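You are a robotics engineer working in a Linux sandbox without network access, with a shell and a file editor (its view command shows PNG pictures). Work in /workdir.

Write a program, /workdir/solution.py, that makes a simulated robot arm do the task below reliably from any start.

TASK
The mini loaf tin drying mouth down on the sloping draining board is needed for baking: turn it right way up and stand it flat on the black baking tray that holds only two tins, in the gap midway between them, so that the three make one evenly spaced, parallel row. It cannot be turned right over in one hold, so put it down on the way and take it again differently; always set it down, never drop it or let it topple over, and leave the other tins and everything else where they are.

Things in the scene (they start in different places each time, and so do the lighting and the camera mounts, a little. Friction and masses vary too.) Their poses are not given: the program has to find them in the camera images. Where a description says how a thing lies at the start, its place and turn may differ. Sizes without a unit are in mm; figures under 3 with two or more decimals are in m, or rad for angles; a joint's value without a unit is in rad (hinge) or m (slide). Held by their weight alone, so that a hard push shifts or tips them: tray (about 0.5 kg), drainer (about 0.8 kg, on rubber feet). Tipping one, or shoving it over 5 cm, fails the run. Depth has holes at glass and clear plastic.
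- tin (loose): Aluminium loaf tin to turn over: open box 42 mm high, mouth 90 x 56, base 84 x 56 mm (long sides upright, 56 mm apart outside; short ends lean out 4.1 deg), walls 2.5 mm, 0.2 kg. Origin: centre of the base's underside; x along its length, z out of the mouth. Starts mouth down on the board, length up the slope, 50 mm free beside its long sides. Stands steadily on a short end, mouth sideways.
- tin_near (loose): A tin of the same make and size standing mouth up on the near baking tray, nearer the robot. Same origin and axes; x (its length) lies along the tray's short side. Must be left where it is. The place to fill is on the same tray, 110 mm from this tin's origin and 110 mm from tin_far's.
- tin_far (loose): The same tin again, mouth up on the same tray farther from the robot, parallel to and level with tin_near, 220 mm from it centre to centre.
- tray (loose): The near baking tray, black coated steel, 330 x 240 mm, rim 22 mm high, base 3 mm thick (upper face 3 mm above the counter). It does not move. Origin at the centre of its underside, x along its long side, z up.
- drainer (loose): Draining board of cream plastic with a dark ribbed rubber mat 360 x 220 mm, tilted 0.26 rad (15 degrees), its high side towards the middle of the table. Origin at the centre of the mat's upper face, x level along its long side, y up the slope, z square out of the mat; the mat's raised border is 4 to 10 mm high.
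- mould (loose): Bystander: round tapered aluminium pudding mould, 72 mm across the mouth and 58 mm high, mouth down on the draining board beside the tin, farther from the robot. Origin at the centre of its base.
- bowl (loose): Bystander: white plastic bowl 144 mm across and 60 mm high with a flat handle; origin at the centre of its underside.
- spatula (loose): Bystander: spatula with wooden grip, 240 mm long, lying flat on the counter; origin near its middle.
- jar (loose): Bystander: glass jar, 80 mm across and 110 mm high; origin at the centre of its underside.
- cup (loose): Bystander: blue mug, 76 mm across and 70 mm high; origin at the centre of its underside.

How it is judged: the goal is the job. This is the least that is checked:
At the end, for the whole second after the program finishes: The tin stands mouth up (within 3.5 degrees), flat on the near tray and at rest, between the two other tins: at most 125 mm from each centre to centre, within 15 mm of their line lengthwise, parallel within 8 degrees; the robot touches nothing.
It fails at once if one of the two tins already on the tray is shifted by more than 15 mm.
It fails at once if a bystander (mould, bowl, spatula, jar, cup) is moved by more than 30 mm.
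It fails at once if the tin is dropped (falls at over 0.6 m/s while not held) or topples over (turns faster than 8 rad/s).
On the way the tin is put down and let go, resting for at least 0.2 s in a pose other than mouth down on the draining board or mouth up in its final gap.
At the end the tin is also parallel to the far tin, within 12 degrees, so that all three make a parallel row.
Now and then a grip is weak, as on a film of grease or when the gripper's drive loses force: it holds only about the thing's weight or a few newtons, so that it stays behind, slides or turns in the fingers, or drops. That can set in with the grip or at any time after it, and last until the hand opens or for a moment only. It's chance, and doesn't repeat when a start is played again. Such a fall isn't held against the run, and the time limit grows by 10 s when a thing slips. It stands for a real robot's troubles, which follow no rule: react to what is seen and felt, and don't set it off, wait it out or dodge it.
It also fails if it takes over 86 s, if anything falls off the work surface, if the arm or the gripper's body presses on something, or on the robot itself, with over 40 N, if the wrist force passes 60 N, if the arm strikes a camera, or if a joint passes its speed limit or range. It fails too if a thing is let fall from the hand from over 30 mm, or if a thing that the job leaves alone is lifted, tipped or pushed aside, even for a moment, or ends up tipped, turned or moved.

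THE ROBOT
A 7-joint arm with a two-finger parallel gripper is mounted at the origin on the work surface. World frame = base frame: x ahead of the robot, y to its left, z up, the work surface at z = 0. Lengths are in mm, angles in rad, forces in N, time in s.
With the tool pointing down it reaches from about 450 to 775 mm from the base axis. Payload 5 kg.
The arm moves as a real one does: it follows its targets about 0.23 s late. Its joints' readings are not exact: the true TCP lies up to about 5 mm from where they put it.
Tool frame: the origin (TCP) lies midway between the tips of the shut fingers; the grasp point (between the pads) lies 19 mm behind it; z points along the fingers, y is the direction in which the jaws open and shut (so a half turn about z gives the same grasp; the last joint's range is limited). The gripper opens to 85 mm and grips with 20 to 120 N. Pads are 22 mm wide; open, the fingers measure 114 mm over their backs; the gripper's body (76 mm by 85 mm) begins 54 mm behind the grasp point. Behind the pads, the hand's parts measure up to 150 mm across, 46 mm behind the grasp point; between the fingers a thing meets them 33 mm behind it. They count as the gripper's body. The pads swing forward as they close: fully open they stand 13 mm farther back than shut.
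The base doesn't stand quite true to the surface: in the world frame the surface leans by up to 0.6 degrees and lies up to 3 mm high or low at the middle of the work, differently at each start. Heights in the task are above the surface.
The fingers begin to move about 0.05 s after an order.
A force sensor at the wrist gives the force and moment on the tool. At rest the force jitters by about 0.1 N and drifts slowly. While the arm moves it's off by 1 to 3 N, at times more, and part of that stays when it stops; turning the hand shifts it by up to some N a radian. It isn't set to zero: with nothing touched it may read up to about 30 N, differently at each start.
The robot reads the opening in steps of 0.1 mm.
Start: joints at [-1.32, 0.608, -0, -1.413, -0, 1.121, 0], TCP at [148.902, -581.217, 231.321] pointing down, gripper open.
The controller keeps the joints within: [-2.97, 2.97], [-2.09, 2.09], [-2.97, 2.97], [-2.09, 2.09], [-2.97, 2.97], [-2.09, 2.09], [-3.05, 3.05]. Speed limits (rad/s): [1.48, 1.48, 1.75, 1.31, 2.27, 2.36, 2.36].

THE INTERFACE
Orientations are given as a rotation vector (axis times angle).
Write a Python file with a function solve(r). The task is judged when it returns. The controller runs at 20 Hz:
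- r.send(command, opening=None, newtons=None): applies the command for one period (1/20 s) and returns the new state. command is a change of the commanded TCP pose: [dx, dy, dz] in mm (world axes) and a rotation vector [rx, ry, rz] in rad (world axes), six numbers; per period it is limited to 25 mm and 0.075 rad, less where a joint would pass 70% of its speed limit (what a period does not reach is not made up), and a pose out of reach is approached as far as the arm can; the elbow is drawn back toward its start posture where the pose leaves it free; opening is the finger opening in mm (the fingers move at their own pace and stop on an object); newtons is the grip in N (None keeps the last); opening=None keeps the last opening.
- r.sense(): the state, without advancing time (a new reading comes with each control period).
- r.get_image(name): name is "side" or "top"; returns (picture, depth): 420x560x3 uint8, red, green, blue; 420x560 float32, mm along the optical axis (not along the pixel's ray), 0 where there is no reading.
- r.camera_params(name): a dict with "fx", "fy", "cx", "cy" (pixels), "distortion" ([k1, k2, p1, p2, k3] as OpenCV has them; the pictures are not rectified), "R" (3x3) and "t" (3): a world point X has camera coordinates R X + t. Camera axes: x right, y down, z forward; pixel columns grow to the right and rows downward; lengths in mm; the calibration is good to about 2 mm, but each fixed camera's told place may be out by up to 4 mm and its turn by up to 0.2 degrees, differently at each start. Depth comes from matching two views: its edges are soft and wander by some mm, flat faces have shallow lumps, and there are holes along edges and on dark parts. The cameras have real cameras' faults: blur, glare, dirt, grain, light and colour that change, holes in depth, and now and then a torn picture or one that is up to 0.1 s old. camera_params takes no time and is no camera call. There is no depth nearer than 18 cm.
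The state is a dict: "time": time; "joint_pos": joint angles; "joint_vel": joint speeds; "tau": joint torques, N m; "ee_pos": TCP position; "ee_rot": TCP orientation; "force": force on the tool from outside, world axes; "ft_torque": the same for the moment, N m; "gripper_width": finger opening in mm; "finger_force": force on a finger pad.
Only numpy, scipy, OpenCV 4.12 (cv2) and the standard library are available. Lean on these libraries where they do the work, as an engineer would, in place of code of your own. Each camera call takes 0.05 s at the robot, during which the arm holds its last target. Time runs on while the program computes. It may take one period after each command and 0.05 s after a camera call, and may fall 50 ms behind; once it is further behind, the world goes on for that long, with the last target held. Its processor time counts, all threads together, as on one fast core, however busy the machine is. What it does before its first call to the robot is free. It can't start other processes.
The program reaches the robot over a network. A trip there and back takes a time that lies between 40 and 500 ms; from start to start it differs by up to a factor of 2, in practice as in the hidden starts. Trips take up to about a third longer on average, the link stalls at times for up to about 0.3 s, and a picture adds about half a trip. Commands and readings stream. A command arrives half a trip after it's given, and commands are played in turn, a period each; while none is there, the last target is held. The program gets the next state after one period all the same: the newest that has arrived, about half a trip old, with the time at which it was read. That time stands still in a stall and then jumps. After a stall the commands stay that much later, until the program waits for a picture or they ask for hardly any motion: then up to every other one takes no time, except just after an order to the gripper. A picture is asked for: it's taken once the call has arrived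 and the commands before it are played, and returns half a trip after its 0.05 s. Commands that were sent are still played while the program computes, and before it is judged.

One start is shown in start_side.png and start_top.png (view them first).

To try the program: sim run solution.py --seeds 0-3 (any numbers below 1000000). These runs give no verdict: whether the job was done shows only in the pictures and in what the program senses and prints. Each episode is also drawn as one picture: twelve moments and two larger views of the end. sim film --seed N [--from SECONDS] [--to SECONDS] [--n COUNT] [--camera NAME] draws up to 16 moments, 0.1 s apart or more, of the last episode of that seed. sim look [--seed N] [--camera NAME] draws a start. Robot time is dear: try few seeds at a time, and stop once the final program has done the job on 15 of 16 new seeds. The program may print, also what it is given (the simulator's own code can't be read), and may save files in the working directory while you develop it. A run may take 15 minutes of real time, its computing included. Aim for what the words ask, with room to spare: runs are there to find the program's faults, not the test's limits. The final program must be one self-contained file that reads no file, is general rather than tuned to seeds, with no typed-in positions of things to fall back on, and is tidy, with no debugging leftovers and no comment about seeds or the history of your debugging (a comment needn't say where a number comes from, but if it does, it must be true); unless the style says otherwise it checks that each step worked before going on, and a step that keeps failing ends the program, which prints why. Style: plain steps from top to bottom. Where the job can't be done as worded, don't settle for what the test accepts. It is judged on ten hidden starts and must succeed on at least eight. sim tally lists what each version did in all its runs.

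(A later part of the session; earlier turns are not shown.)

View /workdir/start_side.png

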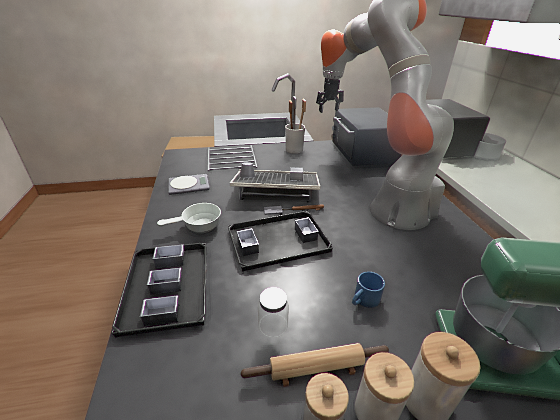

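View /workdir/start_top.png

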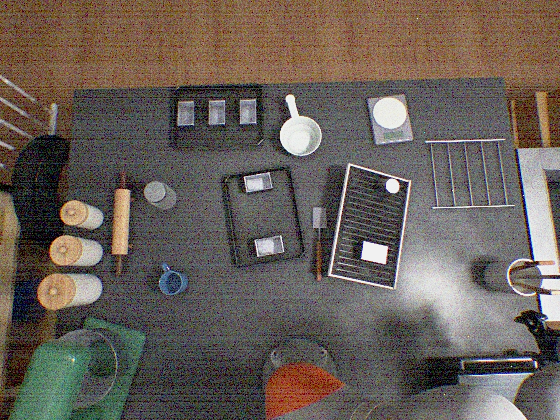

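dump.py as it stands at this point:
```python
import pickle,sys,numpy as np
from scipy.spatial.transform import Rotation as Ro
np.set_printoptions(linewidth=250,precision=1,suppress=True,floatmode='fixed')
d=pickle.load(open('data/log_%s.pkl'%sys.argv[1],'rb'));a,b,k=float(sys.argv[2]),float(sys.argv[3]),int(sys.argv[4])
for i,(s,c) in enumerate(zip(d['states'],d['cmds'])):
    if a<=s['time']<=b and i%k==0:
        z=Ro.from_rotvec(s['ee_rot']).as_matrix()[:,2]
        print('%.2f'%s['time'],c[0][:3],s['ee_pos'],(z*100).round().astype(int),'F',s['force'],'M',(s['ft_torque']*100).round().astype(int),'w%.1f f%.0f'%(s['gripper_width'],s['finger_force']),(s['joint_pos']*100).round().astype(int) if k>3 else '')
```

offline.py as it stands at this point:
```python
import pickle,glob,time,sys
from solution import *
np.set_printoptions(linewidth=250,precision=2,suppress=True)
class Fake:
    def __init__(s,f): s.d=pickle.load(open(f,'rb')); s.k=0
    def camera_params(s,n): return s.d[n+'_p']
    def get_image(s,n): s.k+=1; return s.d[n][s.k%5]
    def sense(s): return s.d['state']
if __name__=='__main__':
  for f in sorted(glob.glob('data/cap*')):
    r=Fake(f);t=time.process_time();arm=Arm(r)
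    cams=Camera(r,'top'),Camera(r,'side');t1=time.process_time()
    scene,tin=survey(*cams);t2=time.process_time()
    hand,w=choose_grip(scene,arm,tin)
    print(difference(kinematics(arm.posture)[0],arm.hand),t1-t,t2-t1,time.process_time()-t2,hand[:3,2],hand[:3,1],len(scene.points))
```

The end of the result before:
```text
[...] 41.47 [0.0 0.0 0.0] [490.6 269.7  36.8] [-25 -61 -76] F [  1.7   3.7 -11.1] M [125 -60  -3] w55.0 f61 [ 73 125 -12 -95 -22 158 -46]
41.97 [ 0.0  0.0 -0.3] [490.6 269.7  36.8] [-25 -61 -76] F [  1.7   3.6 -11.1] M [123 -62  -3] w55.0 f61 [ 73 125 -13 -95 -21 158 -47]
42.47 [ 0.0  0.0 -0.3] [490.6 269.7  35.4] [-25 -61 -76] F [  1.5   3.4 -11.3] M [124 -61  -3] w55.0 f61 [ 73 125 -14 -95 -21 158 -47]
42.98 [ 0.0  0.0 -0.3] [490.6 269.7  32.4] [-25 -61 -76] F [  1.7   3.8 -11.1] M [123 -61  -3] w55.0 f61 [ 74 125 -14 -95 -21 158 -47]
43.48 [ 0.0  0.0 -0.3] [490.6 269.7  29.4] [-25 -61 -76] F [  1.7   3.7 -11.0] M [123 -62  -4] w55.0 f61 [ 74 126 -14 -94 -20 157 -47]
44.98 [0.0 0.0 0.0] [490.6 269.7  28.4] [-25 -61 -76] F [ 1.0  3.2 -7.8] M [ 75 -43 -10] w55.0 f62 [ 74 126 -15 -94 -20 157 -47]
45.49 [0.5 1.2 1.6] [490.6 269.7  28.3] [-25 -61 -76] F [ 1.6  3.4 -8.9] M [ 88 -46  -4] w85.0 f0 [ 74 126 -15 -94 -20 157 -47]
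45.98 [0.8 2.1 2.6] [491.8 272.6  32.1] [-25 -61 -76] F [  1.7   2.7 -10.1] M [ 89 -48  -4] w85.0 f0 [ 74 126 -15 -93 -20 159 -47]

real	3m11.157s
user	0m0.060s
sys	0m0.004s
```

```bash
cd /workdir; sim film --seed 1 --from 28 --to 34.3 --n 12; python dump.py 24825 12.4 14.2 1;python dump.py 24825 21.8 24.2 1; python dump.py 24825 32 36 1; python dump.py 24825 43.2 44 1
```

View /workdir/pics/film_9_1.png

```text
picture: /workdir/pics/part_0_1.png
12.43 [0.0 0.0 0.0] [ 490.5 -348.2   82.2] [  4 -50 -86] F [  3.5   5.7 -10.7] M [91  7 12] w85.3 f0 
12.47 [0.0 0.0 0.0] [ 490.5 -348.1   82.2] [  4 -50 -86] F [  3.4   5.7 -10.5] M [89  6 13] w85.3 f0 
12.52 [0.0 0.0 0.0] [ 490.5 -348.1   82.2] [  4 -50 -86] F [  3.5   5.6 -10.6] M [89  8 13] w85.3 f0 
12.57 [0.0 0.0 0.0] [ 490.5 -348.1   82.2] [  4 -50 -86] F [  3.4   5.7 -10.5] M [90  6 13] w85.3 f0 
12.62 [0.0 0.0 0.0] [ 490.5 -348.1   82.2] [  4 -50 -86] F [  3.5   5.5 -10.4] M [89  7 14] w85.3 f0 
12.67 [0.0 0.0 0.0] [ 490.5 -348.2   82.2] [  4 -50 -86] F [  3.3   5.5 -10.5] M [89  7 13] w85.3 f0 
12.72 [0.0 0.0 0.0] [ 490.5 -348.1   82.2] [  4 -50 -86] F [  3.4   5.8 -10.4] M [88  7 13] w85.3 f0 
12.78 [0.0 0.0 0.0] [ 490.5 -348.1   82.2] [  4 -50 -86] F [  3.3   5.6 -10.5] M [89  7 12] w85.3 f0 
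12.83 [0.0 0.0 0.0] [ 490.5 -348.1   82.2] [  4 -50 -86] F [  3.4   5.6 -10.4] M [90  7 11] w85.3 f0 
12.88 [0.0 0.0 0.0] [ 490.5 -348.2   82.2] [  4 -50 -86] F [  3.3   5.7 -10.4] M [89  6 13] w80.9 f0 
12.93 [0.0 0.0 0.0] [ 490.5 -348.1   82.2] [  4 -50 -86] F [  3.4   5.6 -10.5] M [91  6 12] w74.3 f0 
12.96 [0.0 0.0 0.0] [ 490.5 -348.1   82.2] [  4 -50 -86] F [-0.9  8.6 -2.3] M [ 39 158 -67] w69.7 f4 
13.03 [0.0 0.0 0.0] [ 490.2 -348.3   82.3] [  4 -50 -86] F [ 0.8  4.9 -8.0] M [ 56  60 -17] w60.3 f1 
13.05 [0.0 0.0 0.0] [ 490.2 -348.3   82.3] [  4 -50 -86] F [ 0.6  5.0 -7.7] M [ 51  63 -22] w56.6 f1 
13.12 [0.0 0.0 0.0] [ 490.3 -348.3   82.5] [  4 -50 -86] F [-0.1  8.1  0.7] M [ 19 102 -34] w55.4 f50 
13.18 [0.0 0.0 0.0] [ 490.3 -348.3   82.5] [  4 -50 -86] F [-0.1  8.2  0.6] M [ 19 102 -34] w55.4 f50 
13.21 [0.0 0.0 0.0] [ 490.3 -348.3   82.5] [  4 -50 -86] F [-0.1  8.1  0.6] M [ 20 102 -33] w55.4 f50 
13.28 [0.0 0.0 0.0] [ 490.3 -348.3   82.5] [  4 -50 -86] F [-0.1  8.1  0.5] M [ 17 101 -35] w55.4 f50 
13.32 [-0.0  0.0  0.1] [ 490.3 -348.3   82.5] [  4 -50 -86] F [0.0 8.0 0.6] M [ 18 104 -33] w55.4 f50 
13.38 [0.0 0.0 0.6] [ 490.3 -348.3   82.5] [  4 -50 -86] F [-0.0  8.1  0.6] M [ 16 101 -35] w55.4 f50 
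13.41 [0.0 0.0 1.5] [ 490.3 -348.3   82.5] [  4 -50 -86] F [-0.2  8.0  0.7] M [ 17 103 -33] w55.4 f50 
13.46 [0.0 0.0 2.5] [ 490.3 -348.3   82.5] [  4 -50 -86] F [-0.2  8.1  0.7] M [ 16 101 -35] w55.4 f50 
13.53 [0.0 0.0 3.3] [ 490.3 -348.3   82.5] [  4 -50 -86] F [-0.1  8.0  1.0] M [ 17 102 -35] w55.4 f50 
13.57 [0.0 0.0 3.8] [ 490.3 -348.3   82.5] [  4 -50 -86] F [-0.1  8.0  0.7] M [ 16 102 -33] w55.4 f50 
13.62 [0.0 0.0 3.9] [ 490.3 -348.3   82.5] [  4 -50 -86] F [-0.2  7.9  0.4] M [ 17 101 -35] w55.4 f50 
13.67 [0.0 0.0 3.9] [ 490.3 -348.3   82.5] [  4 -50 -86] F [ 0.3  7.3 -1.5] M [ 23  93 -30] w55.4 f51 
13.72 [0.0 0.0 3.9] [ 490.2 -348.3   82.6] [  4 -50 -86] F [ 1.4  4.4 -9.9] M [61 47 -5] w55.2 f53 
13.78 [0.0 0.0 3.9] [ 490.4 -348.2   83.0] [  4 -50 -86] F [  3.5   5.7 -13.0] M [122   8  13] w55.2 f53 
13.82 [0.0 0.0 3.9] [ 490.4 -348.1   83.7] [  4 -50 -86] F [  3.2   5.4 -13.5] M [123   8  12] w55.2 f53 
13.86 [0.0 0.0 3.9] [ 490.4 -348.1   84.9] [  4 -50 -86] F [  2.8   5.8 -13.5] M [122   9  14] w55.2 f53 
13.91 [0.0 0.0 3.9] [ 490.4 -348.1   86.8] [  4 -50 -86] F [  2.8   5.4 -13.2] M [121   9  11] w55.2 f53 
13.97 [0.0 0.0 3.9] [ 490.4 -348.1   89.8] [  4 -50 -86] F [  2.2   5.8 -12.3] M [121  10  11] w55.2 f53 
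14.03 [0.0 0.0 3.9] [ 490.5 -348.1   93.3] [  4 -50 -86] F [  2.4   5.4 -13.3] M [121   9  14] w55.2 f53 
14.07 [0.0 0.0 3.9] [ 490.5 -348.1   96.7] [  4 -50 -86] F [  3.7   6.4 -12.1] M [119   9  12] w55.2 f53 
14.12 [0.0 0.0 3.9] [ 490.5 -348.1  100.2] [  4 -50 -86] F [  3.3   6.1 -13.1] M [120   8  13] w55.2 f53 
14.16 [0.0 0.0 3.9] [ 490.5 -348.1  102.6] [  4 -50 -86] F [  3.2   6.8 -13.0] M [120   8  12] w55.2 f53 
21.82 [ 0.0  0.0 -0.3] [482.7 260.0  61.9] [-36  67 -65] F [  3.5   6.0 -11.2] M [-116  -67  -10] w55.2 f53 
21.88 [ 0.0  0.0 -0.3] [482.7 260.0  61.6] [-36  67 -65] F [  3.0   5.7 -11.1] M [-117  -68  -10] w55.2 f53 
21.93 [ 0.0  0.0 -0.3] [482.7 260.0  61.3] [-36  67 -65] F [  3.1   6.2 -10.6] M [-118  -66  -10] w55.2 f53 
21.98 [ 0.0  0.0 -0.3] [482.7 260.0  61.0] [-36  67 -65] F [  2.8   6.0 -10.8] M [-117  -67  -10] w55.2 f53 
22.01 [ 0.0  0.0 -0.3] [482.7 260.0  60.8] [-36  67 -65] F [  3.0   6.2 -10.9] M [-116  -65   -9] w55.2 f53 
22.07 [ 0.0  0.0 -0.3] [482.7 260.0  60.4] [-36  67 -65] F [  2.9   5.8 -10.8] M [-117  -67  -11] w55.2 f53 
22.12 [ 0.0  0.0 -0.3] [482.7 260.0  60.1] [-36  67 -65] F [  2.9   5.7 -10.9] M [-118  -67   -9] w55.2 f53 
22.15 [ 0.0  0.0 -0.3] [482.7 260.0  59.9] [-36  67 -65] F [  2.8   6.0 -11.3] M [-117  -67   -9] w55.2 f53 
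22.15 [ 0.0  0.0 -0.3] [482.7 260.0  59.9] [-36  67 -65] F [  2.8   6.0 -11.3] M [-117  -67   -9] w55.2 f53 
22.15 [0.0 0.0 0.0] [482.7 260.0  59.9] [-36  67 -65] F [  2.8   6.0 -11.3] M [-117  -67   -9] w55.2 f53 
22.15 [ 0.0  0.0 -0.3] [482.7 260.0  59.9] [-36  67 -65] F [  2.8   6.0 -11.3] M [-117  -67   -9] w55.2 f53 
22.37 [0.0 0.0 0.0] [482.6 260.1  59.0] [-36  67 -65] F [2.2 4.1 1.6] M [16 21 15] w55.2 f54 
22.43 [0.0 0.0 2.5] [482.6 260.2  58.8] [-36  67 -65] F [2.1 2.8 6.2] M [59 56 25] w55.2 f54 
22.47 [0.0 0.0 0.0] [482.6 260.2  58.8] [-36  67 -65] F [1.6 2.1 8.5] M [79 76 33] w55.2 f55 
23.37 [0.0 0.0 0.0] [482.7 260.1  59.1] [-36  67 -65] F [ 2.8  4.9 -3.6] M [-35 -22   0] w55.2 f54 
23.41 [0.0 0.0 0.0] [482.7 260.1  59.1] [-36  67 -65] F [ 2.6  4.9 -3.8] M [-35 -22  -1] w55.2 f54 
23.45 [0.0 0.0 0.0] [482.7 260.1  59.2] [-36  67 -65] F [ 2.7  4.9 -3.9] M [-35 -24  -1] w55.2 f54 
23.50 [0.0 0.0 0.0] [482.7 260.1  59.2] [-36  67 -65] F [ 2.8  4.9 -4.0] M [-36 -22  -1] w55.2 f54 
23.56 [0.0 0.0 0.0] [482.7 260.1  59.2] [-36  67 -65] F [ 2.8  4.9 -3.9] M [-37 -23   1] w55.2 f54 
23.62 [0.0 0.0 0.0] [482.7 260.1  59.1] [-36  67 -65] F [ 2.8  5.8 -8.8] M [-83 -47  -9] w57.7 f0 
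23.68 [0.0 0.0 0.0] [482.7 260.0  59.0] [-36  67 -65] F [ 2.5  5.6 -8.6] M [-85 -49  -9] w65.9 f0 
23.72 [0.0 0.0 0.0] [482.7 260.0  59.0] [-36  67 -65] F [ 2.7  5.9 -8.6] M [-83 -49  -7] w71.6 f0 
23.77 [0.0 0.0 0.0] [482.7 260.0  59.0] [-36  67 -65] F [ 2.7  5.8 -8.7] M [-84 -48 -11] w78.4 f0 
23.78 [0.0 0.0 0.0] [482.7 260.0  59.0] [-36  67 -65] F [ 2.9  5.8 -8.5] M [-83 -48  -9] w80.5 f0 
23.85 [0.0 0.0 0.0] [482.7 260.0  59.0] [-36  67 -65] F [ 2.8  5.8 -8.7] M [-83 -48  -9] w85.0 f0 
23.91 [ 0.1 -0.1  0.1] [482.7 260.0  59.0] [-36  67 -65] F [ 2.9  5.7 -8.7] M [-84 -49  -7] w85.0 f0 
23.96 [ 0.3 -0.6  0.6] [482.7 260.0  59.0] [-36  67 -65] F [ 3.0  5.9 -8.7] M [-83 -50  -8] w85.0 f0 
24.02 [ 0.8 -1.4  1.3] [482.7 260.0  59.0] [-36  67 -65] F [ 2.6  5.9 -8.8] M [-84 -49  -9] w85.0 f0 
24.05 [ 1.3 -2.3  2.2] [482.7 260.0  59.0] [-36  67 -65] F [ 2.8  5.8 -8.8] M [-84 -47 -10] w85.0 f0 
24.06 [ 1.7 -3.0  3.0] [482.7 260.0  59.0] [-36  67 -65] F [ 2.8  5.7 -8.8] M [-82 -47  -9] w85.0 f0 
24.06 [ 2.0 -3.5  3.4] [482.7 260.0  59.0] [-36  67 -65] F [ 2.8  5.7 -8.8] M [-82 -47  -9] w85.0 f0 
24.06 [ 2.0 -3.7  3.6] [482.7 260.0  59.0] [-36  67 -65] F [ 2.8  5.7 -8.8] M [-82 -47  -9] w85.0 f0 
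24.06 [ 2.0 -3.7  3.6] [482.7 260.0  59.0] [-36  67 -65] F [ 2.8  5.7 -8.8] M [-82 -47  -9] w85.0 f0 
32.04 [0.0 0.0 0.0] [482.6 258.6  59.8] [ 34 -61 -72] F [  3.3   5.9 -10.9] M [97 52 17] w85.0 f0 
32.09 [0.0 0.0 0.0] [482.6 258.6  59.7] [ 34 -61 -72] F [  3.1   5.8 -10.9] M [99 52 19] w85.0 f0 
32.14 [0.0 0.0 0.0] [482.7 258.5  59.7] [ 34 -61 -72] F [  3.0   5.7 -10.7] M [100  52  18] w85.0 f0 
32.19 [0.0 0.0 0.0] [482.7 258.5  59.7] [ 34 -61 -72] F [  3.0   5.7 -10.7] M [99 52 17] w85.0 f0 
32.24 [0.0 0.0 0.0] [482.7 258.5  59.7] [ 34 -61 -72] F [  3.1   5.8 -10.8] M [97 52 18] w85.0 f0 
32.27 [0.0 0.0 0.0] [482.7 258.5  59.7] [ 34 -61 -72] F [  3.0   5.7 -10.9] M [98 53 17] w85.0 f0 
32.34 [0.0 0.0 0.0] [482.7 258.5  59.7] [ 34 -61 -72] F [  3.1   5.6 -10.8] M [98 53 18] w85.0 f0 
32.40 [0.0 0.0 0.0] [482.7 258.5  59.7] [ 34 -61 -72] F [  3.0   5.8 -10.8] M [99 52 18] w80.5 f0 
32.44 [0.0 0.0 0.0] [482.7 258.5  59.7] [ 34 -61 -72] F [  3.1   5.7 -10.7] M [98 52 17] w75.1 f0 
32.48 [0.0 0.0 0.0] [482.7 258.5  59.7] [ 34 -61 -72] F [  3.0   5.8 -10.7] M [101  54  18] w69.3 f0 
32.51 [0.0 0.0 0.0] [482.7 258.5  59.7] [ 34 -61 -72] F [  3.1   5.8 -10.8] M [100  52  16] w65.8 f0 
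32.58 [0.0 0.0 0.0] [482.7 258.5  59.7] [ 34 -61 -72] F [ 3.5  6.0 -9.6] M [93 45 21] w56.1 f0 
32.63 [0.0 0.0 0.0] [482.8 258.4  59.9] [ 34 -61 -72] F [ 2.5  5.7 -5.9] M [41 37  9] w55.1 f56 
32.67 [0.0 0.0 0.0] [482.8 258.4  59.8] [ 34 -61 -72] F [ 2.5  5.8 -5.8] M [40 35 13] w55.1 f56 
32.73 [0.0 0.0 0.0] [482.8 258.4  59.8] [ 34 -61 -72] F [ 2.4  5.8 -5.7] M [39 35 12] w55.1 f56 
32.78 [0.0 0.0 0.0] [482.8 258.4  59.8] [ 34 -61 -72] F [ 2.4  5.7 -5.7] M [40 34 12] w55.1 f56 
32.84 [0.0 0.0 0.1] [482.8 258.4  59.8] [ 34 -61 -72] F [ 2.5  5.9 -5.8] M [40 34 13] w55.1 f56 
32.89 [0.0 0.0 0.6] [482.8 258.4  59.8] [ 34 -61 -72] F [ 2.4  5.8 -5.6] M [39 34 12] w55.1 f56 
32.95 [0.0 0.0 1.5] [482.8 258.4  59.8] [ 34 -61 -72] F [ 2.6  5.8 -5.8] M [39 35 12] w55.1 f56 
32.98 [0.0 0.0 2.5] [482.8 258.4  59.8] [ 34 -61 -72] F [ 2.4  5.9 -5.7] M [41 34 11] w55.1 f56 
33.04 [0.0 0.0 3.3] [482.8 258.4  59.8] [ 34 -61 -72] F [ 2.5  5.7 -5.8] M [39 35 11] w55.1 f56 
33.08 [0.0 0.0 3.8] [482.8 258.4  59.8] [ 34 -61 -72] F [ 2.6  5.8 -5.8] M [38 36 13] w55.1 f56 
33.14 [0.0 0.0 3.9] [482.8 258.4  59.9] [ 34 -61 -72] F [ 2.8  5.8 -7.1] M [53 37 14] w55.1 f56 
33.17 [0.0 0.0 3.9] [482.8 258.5  59.9] [ 34 -61 -72] F [ 3.2  5.6 -8.5] M [69 42 15] w55.1 f55 
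33.24 [0.0 0.0 3.9] [482.7 258.5  60.2] [ 34 -61 -72] F [  3.5   5.7 -13.8] M [133  73  17] w55.1 f55 
33.28 [0.0 0.0 3.8] [482.6 258.5  60.7] [ 34 -61 -72] F [  3.5   6.3 -13.4] M [132  72  18] w55.1 f55 
33.34 [0.1 0.0 3.3] [482.6 258.5  62.0] [ 34 -61 -72] F [  3.6   5.4 -13.3] M [134  72  18] w55.1 f55 
33.39 [0.2 0.0 2.4] [482.6 258.5  63.5] [ 34 -61 -72] F [  2.2   6.2 -13.2] M [133  72  18] w55.1 f55 
33.42 [0.3 0.1 1.4] [482.6 258.5  64.5] [ 34 -61 -72] F [  2.8   5.4 -13.6] M [132  73  16] w55.1 f55 
33.47 [0.4 0.1 0.6] [482.6 258.5  67.0] [ 34 -61 -72] F [  2.7   6.2 -13.4] M [134  74  17] w55.1 f55 
33.52 [0.5 0.1 0.1] [482.7 258.5  70.3] [ 34 -61 -72] F [  2.1   5.7 -13.2] M [133  74  18] w55.1 f55 
33.59 [ 0.5  0.1 -0.1] [482.7 258.6  74.7] [ 34 -61 -72] F [  3.4   5.3 -13.3] M [131  72  16] w55.1 f55 
33.63 [ 0.5  0.1 -0.1] [482.7 258.5  77.6] [ 34 -61 -72] F [  4.0   5.8 -13.4] M [134  70  16] w55.1 f55 
33.69 [ 0.4  0.2 -0.2] [482.7 258.6  81.6] [ 34 -61 -72] F [  3.1   5.9 -12.7] M [131  69  18] w55.1 f55 
33.73 [ 0.4  0.2 -0.2] [482.7 258.7  84.2] [ 34 -61 -72] F [  2.4   5.8 -13.3] M [130  72  15] w55.1 f55 
33.79 [ 0.4  0.2 -0.2] [482.9 258.7  87.4] [ 33 -61 -72] F [  4.0   4.4 -11.8] M [130  69  16] w55.1 f55 
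33.83 [ 0.4  0.2 -0.2] [483.0 258.7  89.2] [ 33 -61 -72] F [  3.9   5.2 -12.7] M [130  70  15] w55.1 f55 
33.89 [ 0.4  0.2 -0.3] [483.3 258.8  91.1] [ 32 -61 -72] F [  3.1   4.4 -11.7] M [128  65  12] w55.1 f55 
33.94 [ 0.3  0.2 -0.3] [483.6 258.9  92.1] [ 31 -62 -73] F [  3.5   5.3 -12.3] M [131  64  14] w55.1 f55 
33.99 [ 0.3  0.2 -0.3] [484.0 259.0  92.8] [ 30 -62 -73] F [  2.8   4.8 -12.2] M [130  64  14] w55.1 f55 
34.04 [ 0.3  0.2 -0.3] [484.4 259.1  93.2] [ 29 -62 -73] F [  3.4   5.0 -11.4] M [132  59  14] w55.1 f55 
34.09 [ 0.3  0.2 -0.3] [484.8 259.2  93.4] [ 27 -62 -73] F [  2.5   5.2 -12.0] M [134  57  13] w55.1 f55 
34.14 [ 0.2  0.2 -0.3] [485.2 259.4  93.4] [ 26 -62 -74] F [  3.0   4.6 -13.1] M [133  55  14] w55.1 f55 
34.19 [ 0.2  0.2 -0.4] [485.6 259.5  93.4] [ 25 -62 -74] F [  1.7   4.4 -14.6] M [133  51  12] w55.1 f55 
34.24 [ 0.2  0.2 -0.4] [486.0 259.7  93.3] [ 23 -63 -74] F [  2.1   4.9 -13.6] M [133  46  11] w55.1 f55 
34.29 [ 0.2  0.2 -0.4] [486.4 259.8  93.2] [ 22 -63 -75] F [  1.7   5.2 -13.5] M [134  44  12] w55.1 f55 
34.33 [ 0.1  0.2 -0.4] [486.7 260.0  93.0] [ 20 -63 -75] F [  2.2   5.7 -14.2] M [133  43  11] w55.1 f55 
34.39 [ 0.1  0.2 -0.4] [487.1 260.2  92.8] [ 19 -63 -75] F [  0.4   4.4 -13.8] M [137  40  11] w55.1 f55 
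34.44 [ 0.1  0.2 -0.4] [487.4 260.4  92.5] [ 17 -63 -76] F [  1.2   5.1 -13.3] M [131  32  11] w55.6 f25 
34.49 [ 0.0  0.2 -0.4] [487.7 260.6  92.2] [ 16 -63 -76] F [  2.3   5.2 -12.6] M [133  25  13] w55.8 f17 
34.52 [ 0.0  0.2 -0.4] [487.9 260.7  92.0] [ 15 -63 -76] F [  3.4   5.5 -12.5] M [114  -4  32] w55.0 f61 
34.60 [-0.0  0.2 -0.4] [488.3 261.0  91.6] [ 13 -64 -76] F [  1.1   3.8 -12.4] M [136  24   8] w55.0 f61 
34.64 [-0.1  0.2 -0.3] [488.5 261.1  91.3] [ 11 -64 -76] F [  1.0   5.6 -12.7] M [136  20   7] w55.0 f61 
34.69 [-0.1  0.2 -0.3] [488.7 261.3  91.0] [ 10 -64 -77] F [  1.0   4.5 -12.2] M [133  18   6] w55.0 f61 
34.74 [-0.1  0.2 -0.3] [488.9 261.5  90.6] [  8 -64 -77] F [  1.6   5.0 -11.5] M [134  14   5] w55.0 f61 
34.80 [-0.1  0.2 -0.3] [489.0 261.7  90.2] [  7 -64 -77] F [  1.2   6.0 -13.1] M [133  12   4] w55.0 f61 
34.84 [-0.2  0.2 -0.3] [489.1 261.9  89.9] [  5 -64 -77] F [  0.7   6.1 -12.4] M [134   8   4] w55.0 f61 
34.87 [-0.2  0.2 -0.3] [489.2 262.0  89.8] [  5 -64 -77] F [  0.9   7.2 -12.4] M [135   5   3] w55.0 f61 
34.94 [-0.2  0.2 -0.3] [489.2 262.3  89.2] [  3 -64 -77] F [  0.8   4.7 -13.0] M [136   0   4] w55.0 f61 
34.99 [-0.2  0.1 -0.2] [489.3 262.5  88.9] [  1 -64 -77] F [  0.8   3.9 -14.0] M [134  -4   2] w55.0 f61 
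35.03 [-0.2  0.1 -0.2] [489.3 262.6  88.6] [  0 -64 -77] F [  2.1   4.4 -13.6] M [135  -6   3] w55.0 f61 
35.09 [-0.3  0.1 -0.2] [489.2 262.8  88.2] [ -2 -63 -77] F [  2.6   3.3 -12.5] M [133 -11   1] w55.0 f61 
35.11 [-0.3  0.1 -0.2] [489.2 262.9  88.1] [ -2 -63 -77] F [  2.4   3.8 -12.1] M [133 -12   2] w55.0 f61 
35.19 [-0.3  0.1 -0.1] [489.1 263.2  87.5] [ -5 -63 -77] F [  1.3   4.1 -11.3] M [131 -17   1] w55.0 f61 
35.23 [-0.3  0.1 -0.1] [489.0 263.3  87.3] [ -6 -63 -77] F [  0.9   3.9 -11.4] M [132 -19   0] w55.0 f61 
35.29 [-0.3  0.1 -0.2] [488.8 263.5  86.9] [ -8 -63 -77] F [ -0.9   4.1 -10.4] M [131 -26  -2] w55.0 f61 
35.34 [-0.3  0.1 -0.7] [488.6 263.7  86.7] [ -9 -63 -77] F [ 1.8  4.3 -9.8] M [129 -29   0] w55.0 f61 
35.39 [-0.2  0.0 -1.5] [488.5 263.8  86.4] [-11 -63 -77] F [  1.4   4.2 -11.6] M [128 -31  -1] w55.0 f61 
35.43 [-0.1  0.0 -2.5] [488.3 264.0  86.2] [-12 -63 -77] F [  0.7   2.4 -12.1] M [128 -33  -2] w55.0 f61 
35.48 [-0.1  0.0 -3.3] [488.0 264.1  86.0] [-14 -62 -77] F [  0.2   2.7 -10.7] M [128 -38  -2] w55.0 f61 
35.54 [-0.0  0.0 -3.8] [487.8 264.3  85.8] [-15 -62 -77] F [  1.3   3.1 -10.8] M [128 -39  -3] w55.0 f61 
35.60 [ 0.0  0.0 -4.0] [487.5 264.4  85.5] [-17 -62 -77] F [  1.1   3.9 -11.7] M [127 -45  -3] w55.0 f61 
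35.64 [ 0.0  0.0 -4.0] [487.2 264.5  85.3] [-18 -62 -76] F [  2.0   3.7 -11.7] M [128 -48  -1] w55.0 f61 
35.69 [ 0.0  0.0 -4.0] [487.0 264.6  85.0] [-20 -62 -76] F [  2.2   4.1 -11.4] M [125 -49  -3] w55.0 f61 
35.73 [ 0.0  0.0 -4.0] [486.8 264.6  84.6] [-21 -61 -76] F [  1.5   4.4 -11.1] M [123 -51  -3] w55.0 f61 
35.79 [ 0.0  0.0 -4.0] [486.6 264.7  83.2] [-22 -61 -76] F [  2.4   4.6 -11.1] M [122 -52  -3] w55.0 f61 
35.85 [ 0.0  0.0 -3.8] [486.4 264.7  81.1] [-23 -61 -76] F [  1.3   4.7 -11.0] M [124 -55  -2] w55.0 f61 
35.89 [ 0.0  0.0 -3.3] [486.3 264.7  79.2] [-23 -61 -76] F [  1.8   3.1 -10.0] M [121 -58  -3] w55.0 f61 
35.94 [ 0.0  0.0 -2.5] [486.2 264.8  76.4] [-24 -61 -76] F [  1.7   4.3 -10.3] M [122 -59  -3] w55.0 f61 
35.98 [ 0.0  0.0 -1.5] [486.1 264.8  74.4] [-24 -61 -76] F [  2.2   3.0 -10.7] M [122 -59  -3] w55.0 f61 
43.22 [ 0.0  0.0 -0.3] [490.6 269.7  31.0] [-25 -61 -76] F [  1.7   3.6 -10.8] M [122 -62  -3] w55.0 f61 
43.27 [ 0.0  0.0 -0.3] [490.6 269.7  30.6] [-25 -61 -76] F [  1.8   3.3 -10.6] M [124 -61  -4] w55.0 f61 
43.33 [ 0.0  0.0 -0.3] [490.6 269.7  30.3] [-25 -61 -76] F [  1.8   3.6 -11.0] M [125 -62  -4] w55.0 f61 
43.38 [ 0.0  0.0 -0.3] [490.6 269.7  30.0] [-25 -61 -76] F [  1.7   3.8 -11.3] M [124 -61  -4] w55.0 f61 
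43.42 [ 0.0  0.0 -0.3] [490.6 269.7  29.7] [-25 -61 -76] F [  1.7   3.6 -11.3] M [123 -60  -5] w55.0 f61 
43.48 [ 0.0  0.0 -0.3] [490.6 269.7  29.4] [-25 -61 -76] F [  1.7   3.7 -11.0] M [123 -62  -4] w55.0 f61 
43.52 [ 0.0  0.0 -0.3] [490.6 269.7  29.2] [-25 -61 -76] F [  1.6   3.8 -11.2] M [124 -62  -4] w55.0 f61 
43.58 [ 0.0  0.0 -0.3] [490.6 269.7  28.8] [-25 -61 -76] F [  1.7   3.7 -11.4] M [122 -60  -4] w55.0 f61 
43.63 [ 0.0  0.0 -0.3] [490.6 269.7  28.5] [-25 -61 -76] F [  1.7   3.5 -11.1] M [123 -60  -3] w55.0 f61 
43.67 [ 0.0  0.0 -0.3] [490.6 269.7  28.3] [-25 -61 -76] F [ 1.4  3.4 -7.3] M [ 77 -43  -8] w55.0 f62 
43.73 [0.0 0.0 2.8] [490.5 269.7  28.2] [-25 -61 -76] F [ 0.2  4.1 -1.2] M [ 17  -9 -19] w55.0 f62 
43.77 [0.0 0.0 0.0] [490.5 269.6  28.1] [-25 -61 -75] F [-0.5  4.1  4.3] M [-41  23 -28] w55.0 f63
```

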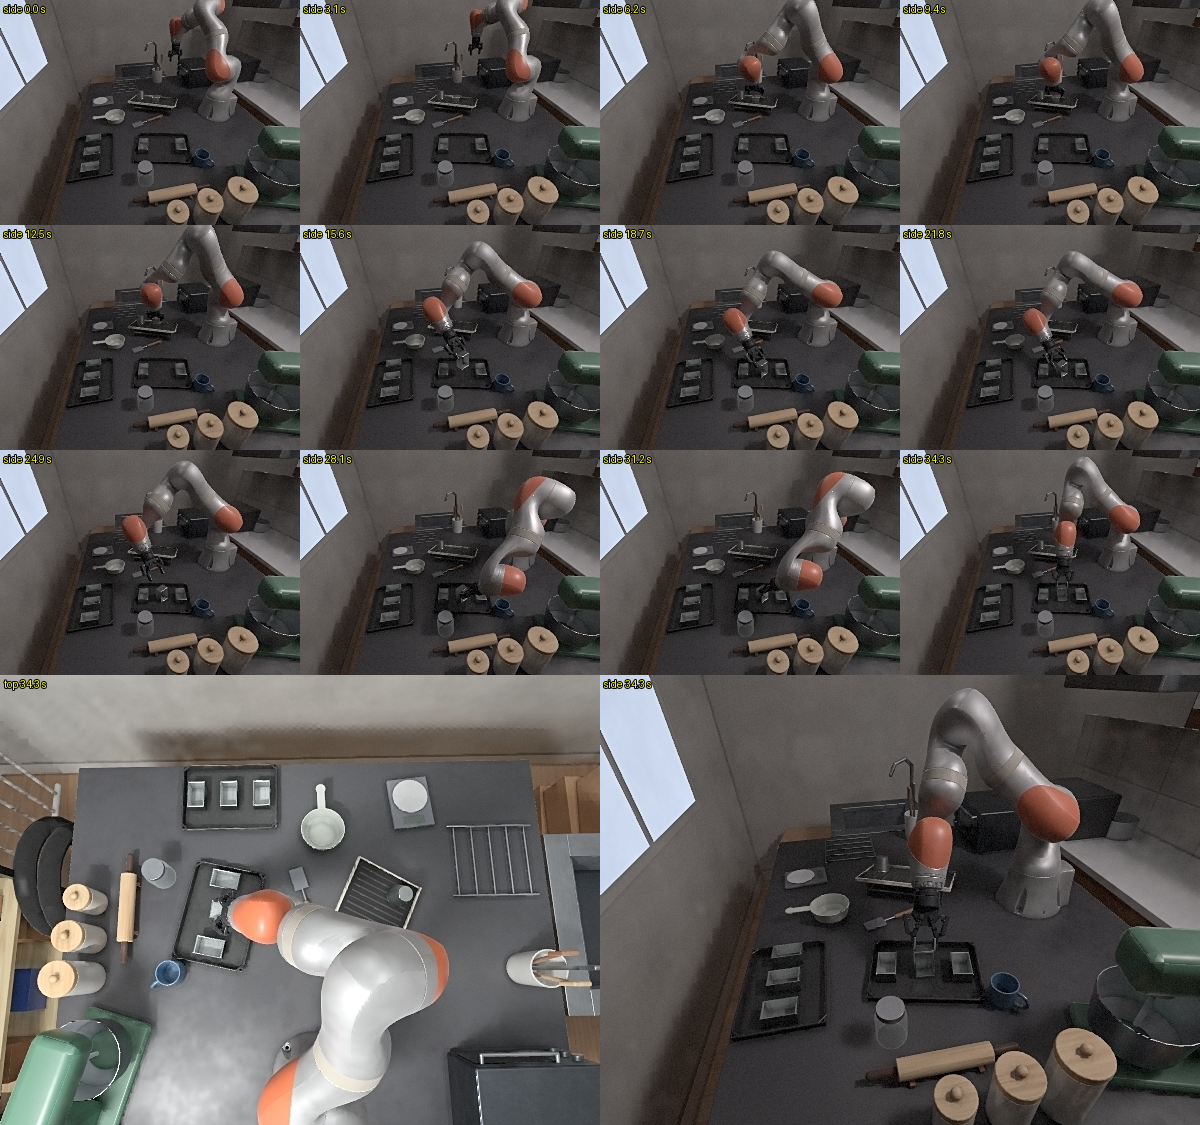

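```bash
cd /workdir; sim film --seed 1 --from 31.5 --to 34.3 --n 6
```

View /workdir/pics/part_0_1.png

```text
picture: /workdir/pics/part_1_1.png
```

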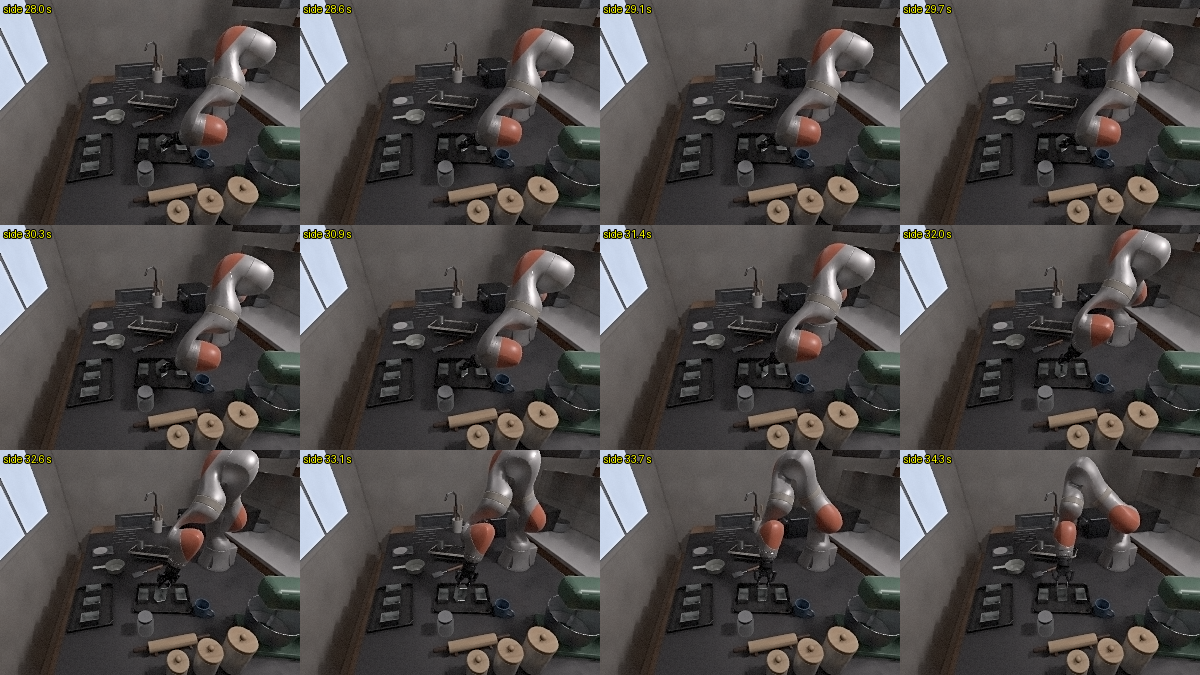

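```bash
cd /workdir; python - <<'E'
import cv2,numpy as np
im=cv2.imread('pics/part_1_1.png');print(im.shape)
h,w=im.shape[0]//2,im.shape[1]//3
if im.shape[1]==1200 and im.shape[0]==450: w,h=300,225
t=[]
for y in range(0,im.shape[0],h):
  for x in range(0,im.shape[1],w):
    c=im[y:y+h,x:x+w][int(h*.45):int(h*.78),int(w*.42):int(w*.7)]
    t.append(cv2.resize((255*(c/255)**.55).astype(np.uint8),(480,420),interpolation=cv2.INTER_CUBIC))
cv2.imwrite('a.png',np.vstack([np.hstack(t[:3]),np.hstack(t[3:6])]))
E
```

View /workdir/a.png

```text
(600, 1200, 3)
```

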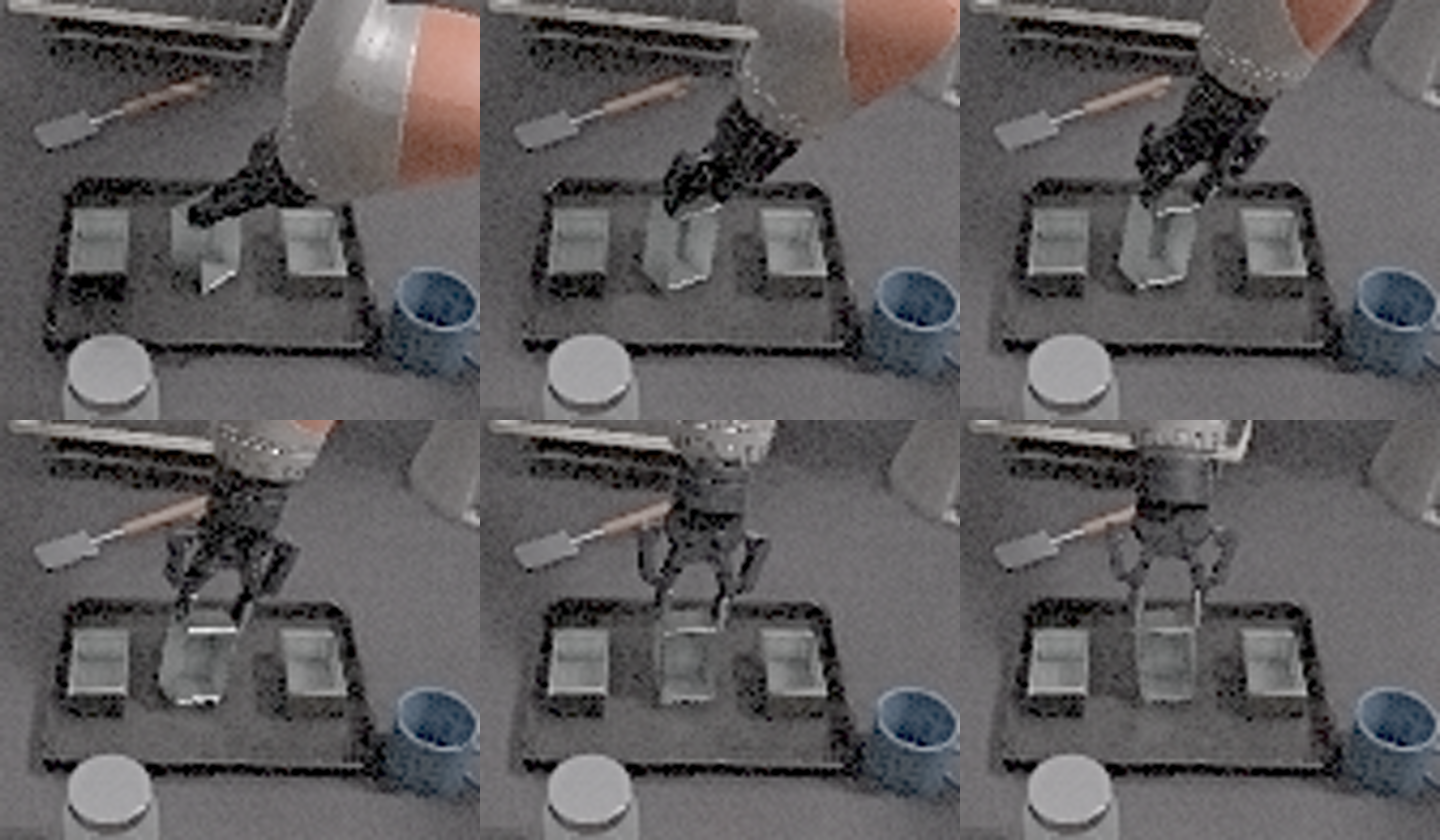

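```bash
cd /workdir; cat > exp4.py <<'E'
from offline import *
d=pickle.load(open('data/log_24825.pkl','rb'));S=d['states'];q0=d['s0']['joint_pos']
t=np.array([s['time'] for s in S]);Q=np.array([s['joint_pos'] for s in S]);V=np.array([s['joint_vel'] for s in S])
A=[];b=[];mv=[];prev=np.ones(7)
for q,v in zip(Q,V):
    T,J=kinematics(q);n=np.linalg.svd(J)[2][-1];n*=np.sign(n[2])
    A.append(n*(q0-q));b.append(n@v);mv.append(np.linalg.norm(J[:3]@v)+300*np.linalg.norm(J[3:]@v))
A,b,mv=map(np.array,(A,b,mv));np.set_printoptions(precision=3)
for m in (mv<5,mv>50):
    w=np.linalg.lstsq(A[m],b[m])[0];print(w,b[m].std(),(b[m]-A[m]@w).std())
for i in range(0,len(t),25): print('%.1f %.3f %.3f %.0f'%(t[i],A[i].sum(),b[i],mv[i]))
ims=[]
for n,k,(im,dep) in d['imgs'][5:21]:
    p=d['p'][n];c=p['R']@S[k-1]['ee_pos']+p['t'];u,v=int(c[0]/c[2]*p['fx']+p['cx']),int(c[1]/c[2]*p['fy']+p['cy'])
    sl=np.s_[v-35:v+35,u-35:u+35]
    e=cv2.applyColorMap(np.clip(128-(dep[sl]-c[2]),0,255).astype(np.uint8),cv2.COLORMAP_TURBO);e[dep[sl]==0]=0
    ims.append(cv2.resize(np.hstack([im[sl][...,::-1],e]),None,fx=3,fy=3,interpolation=0))
cv2.imwrite('a.png',np.vstack([np.hstack(ims[i:i+4]) for i in range(0,16,4)]))
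E
python exp4.py
```

View /workdir/a.png

```text
[ 0.001  0.513  0.481 -0.     0.485  0.402  0.   ] 0.05460161107164144 0.0076438039914229275
[-0.     0.343  0.525  0.     0.494  0.363 -0.001] 0.08053477333697719 0.0028424851845738302
2.1 0.000 -0.000 1
3.3 0.002 -0.006 430
4.6 0.079 -0.067 178
5.8 -0.339 -0.081 4
7.1 -0.323 -0.063 1
8.3 -0.308 -0.047 1
9.6 -0.502 -0.058 28
10.8 -0.515 -0.047 1
12.0 -0.501 -0.037 0
13.3 -0.487 -0.027 2
14.5 -0.260 0.002 79
15.8 0.102 -0.006 488
17.1 0.105 -0.018 438
18.3 0.121 -0.007 78
20.4 0.127 -0.004 27
21.6 0.131 -0.002 7
23.7 0.133 -0.000 1
25.0 0.135 -0.001 101
26.9 0.138 -0.003 104
28.2 0.214 -0.009 303
29.5 0.189 -0.004 107
30.7 0.141 -0.005 55
31.8 0.048 -0.008 8
33.2 0.049 -0.004 10
34.5 0.260 -0.078 387
35.7 0.296 -0.192 330
37.0 0.494 -0.124 1
38.2 0.634 -0.068 1
40.5 0.713 -0.012 3
41.7 0.725 -0.020 1
43.0 0.744 -0.012 6
45.2 0.754 -0.003 0
46.5 0.680 -0.006 52
49.9 0.714 -0.005 120
51.1 1.046 0.000 69
52.4 1.022 0.001 59
53.6 0.969 0.000 2
54.9 0.983 -0.000 62
56.1 0.998 -0.004 52
58.3 0.994 -0.002 9
60.7 1.050 -0.000 1
62.0 1.136 -0.001 187
63.2 1.026 0.122 651
64.5 0.773 0.217 663
65.6 0.525 0.195 26
67.0 0.326 0.123 1
```

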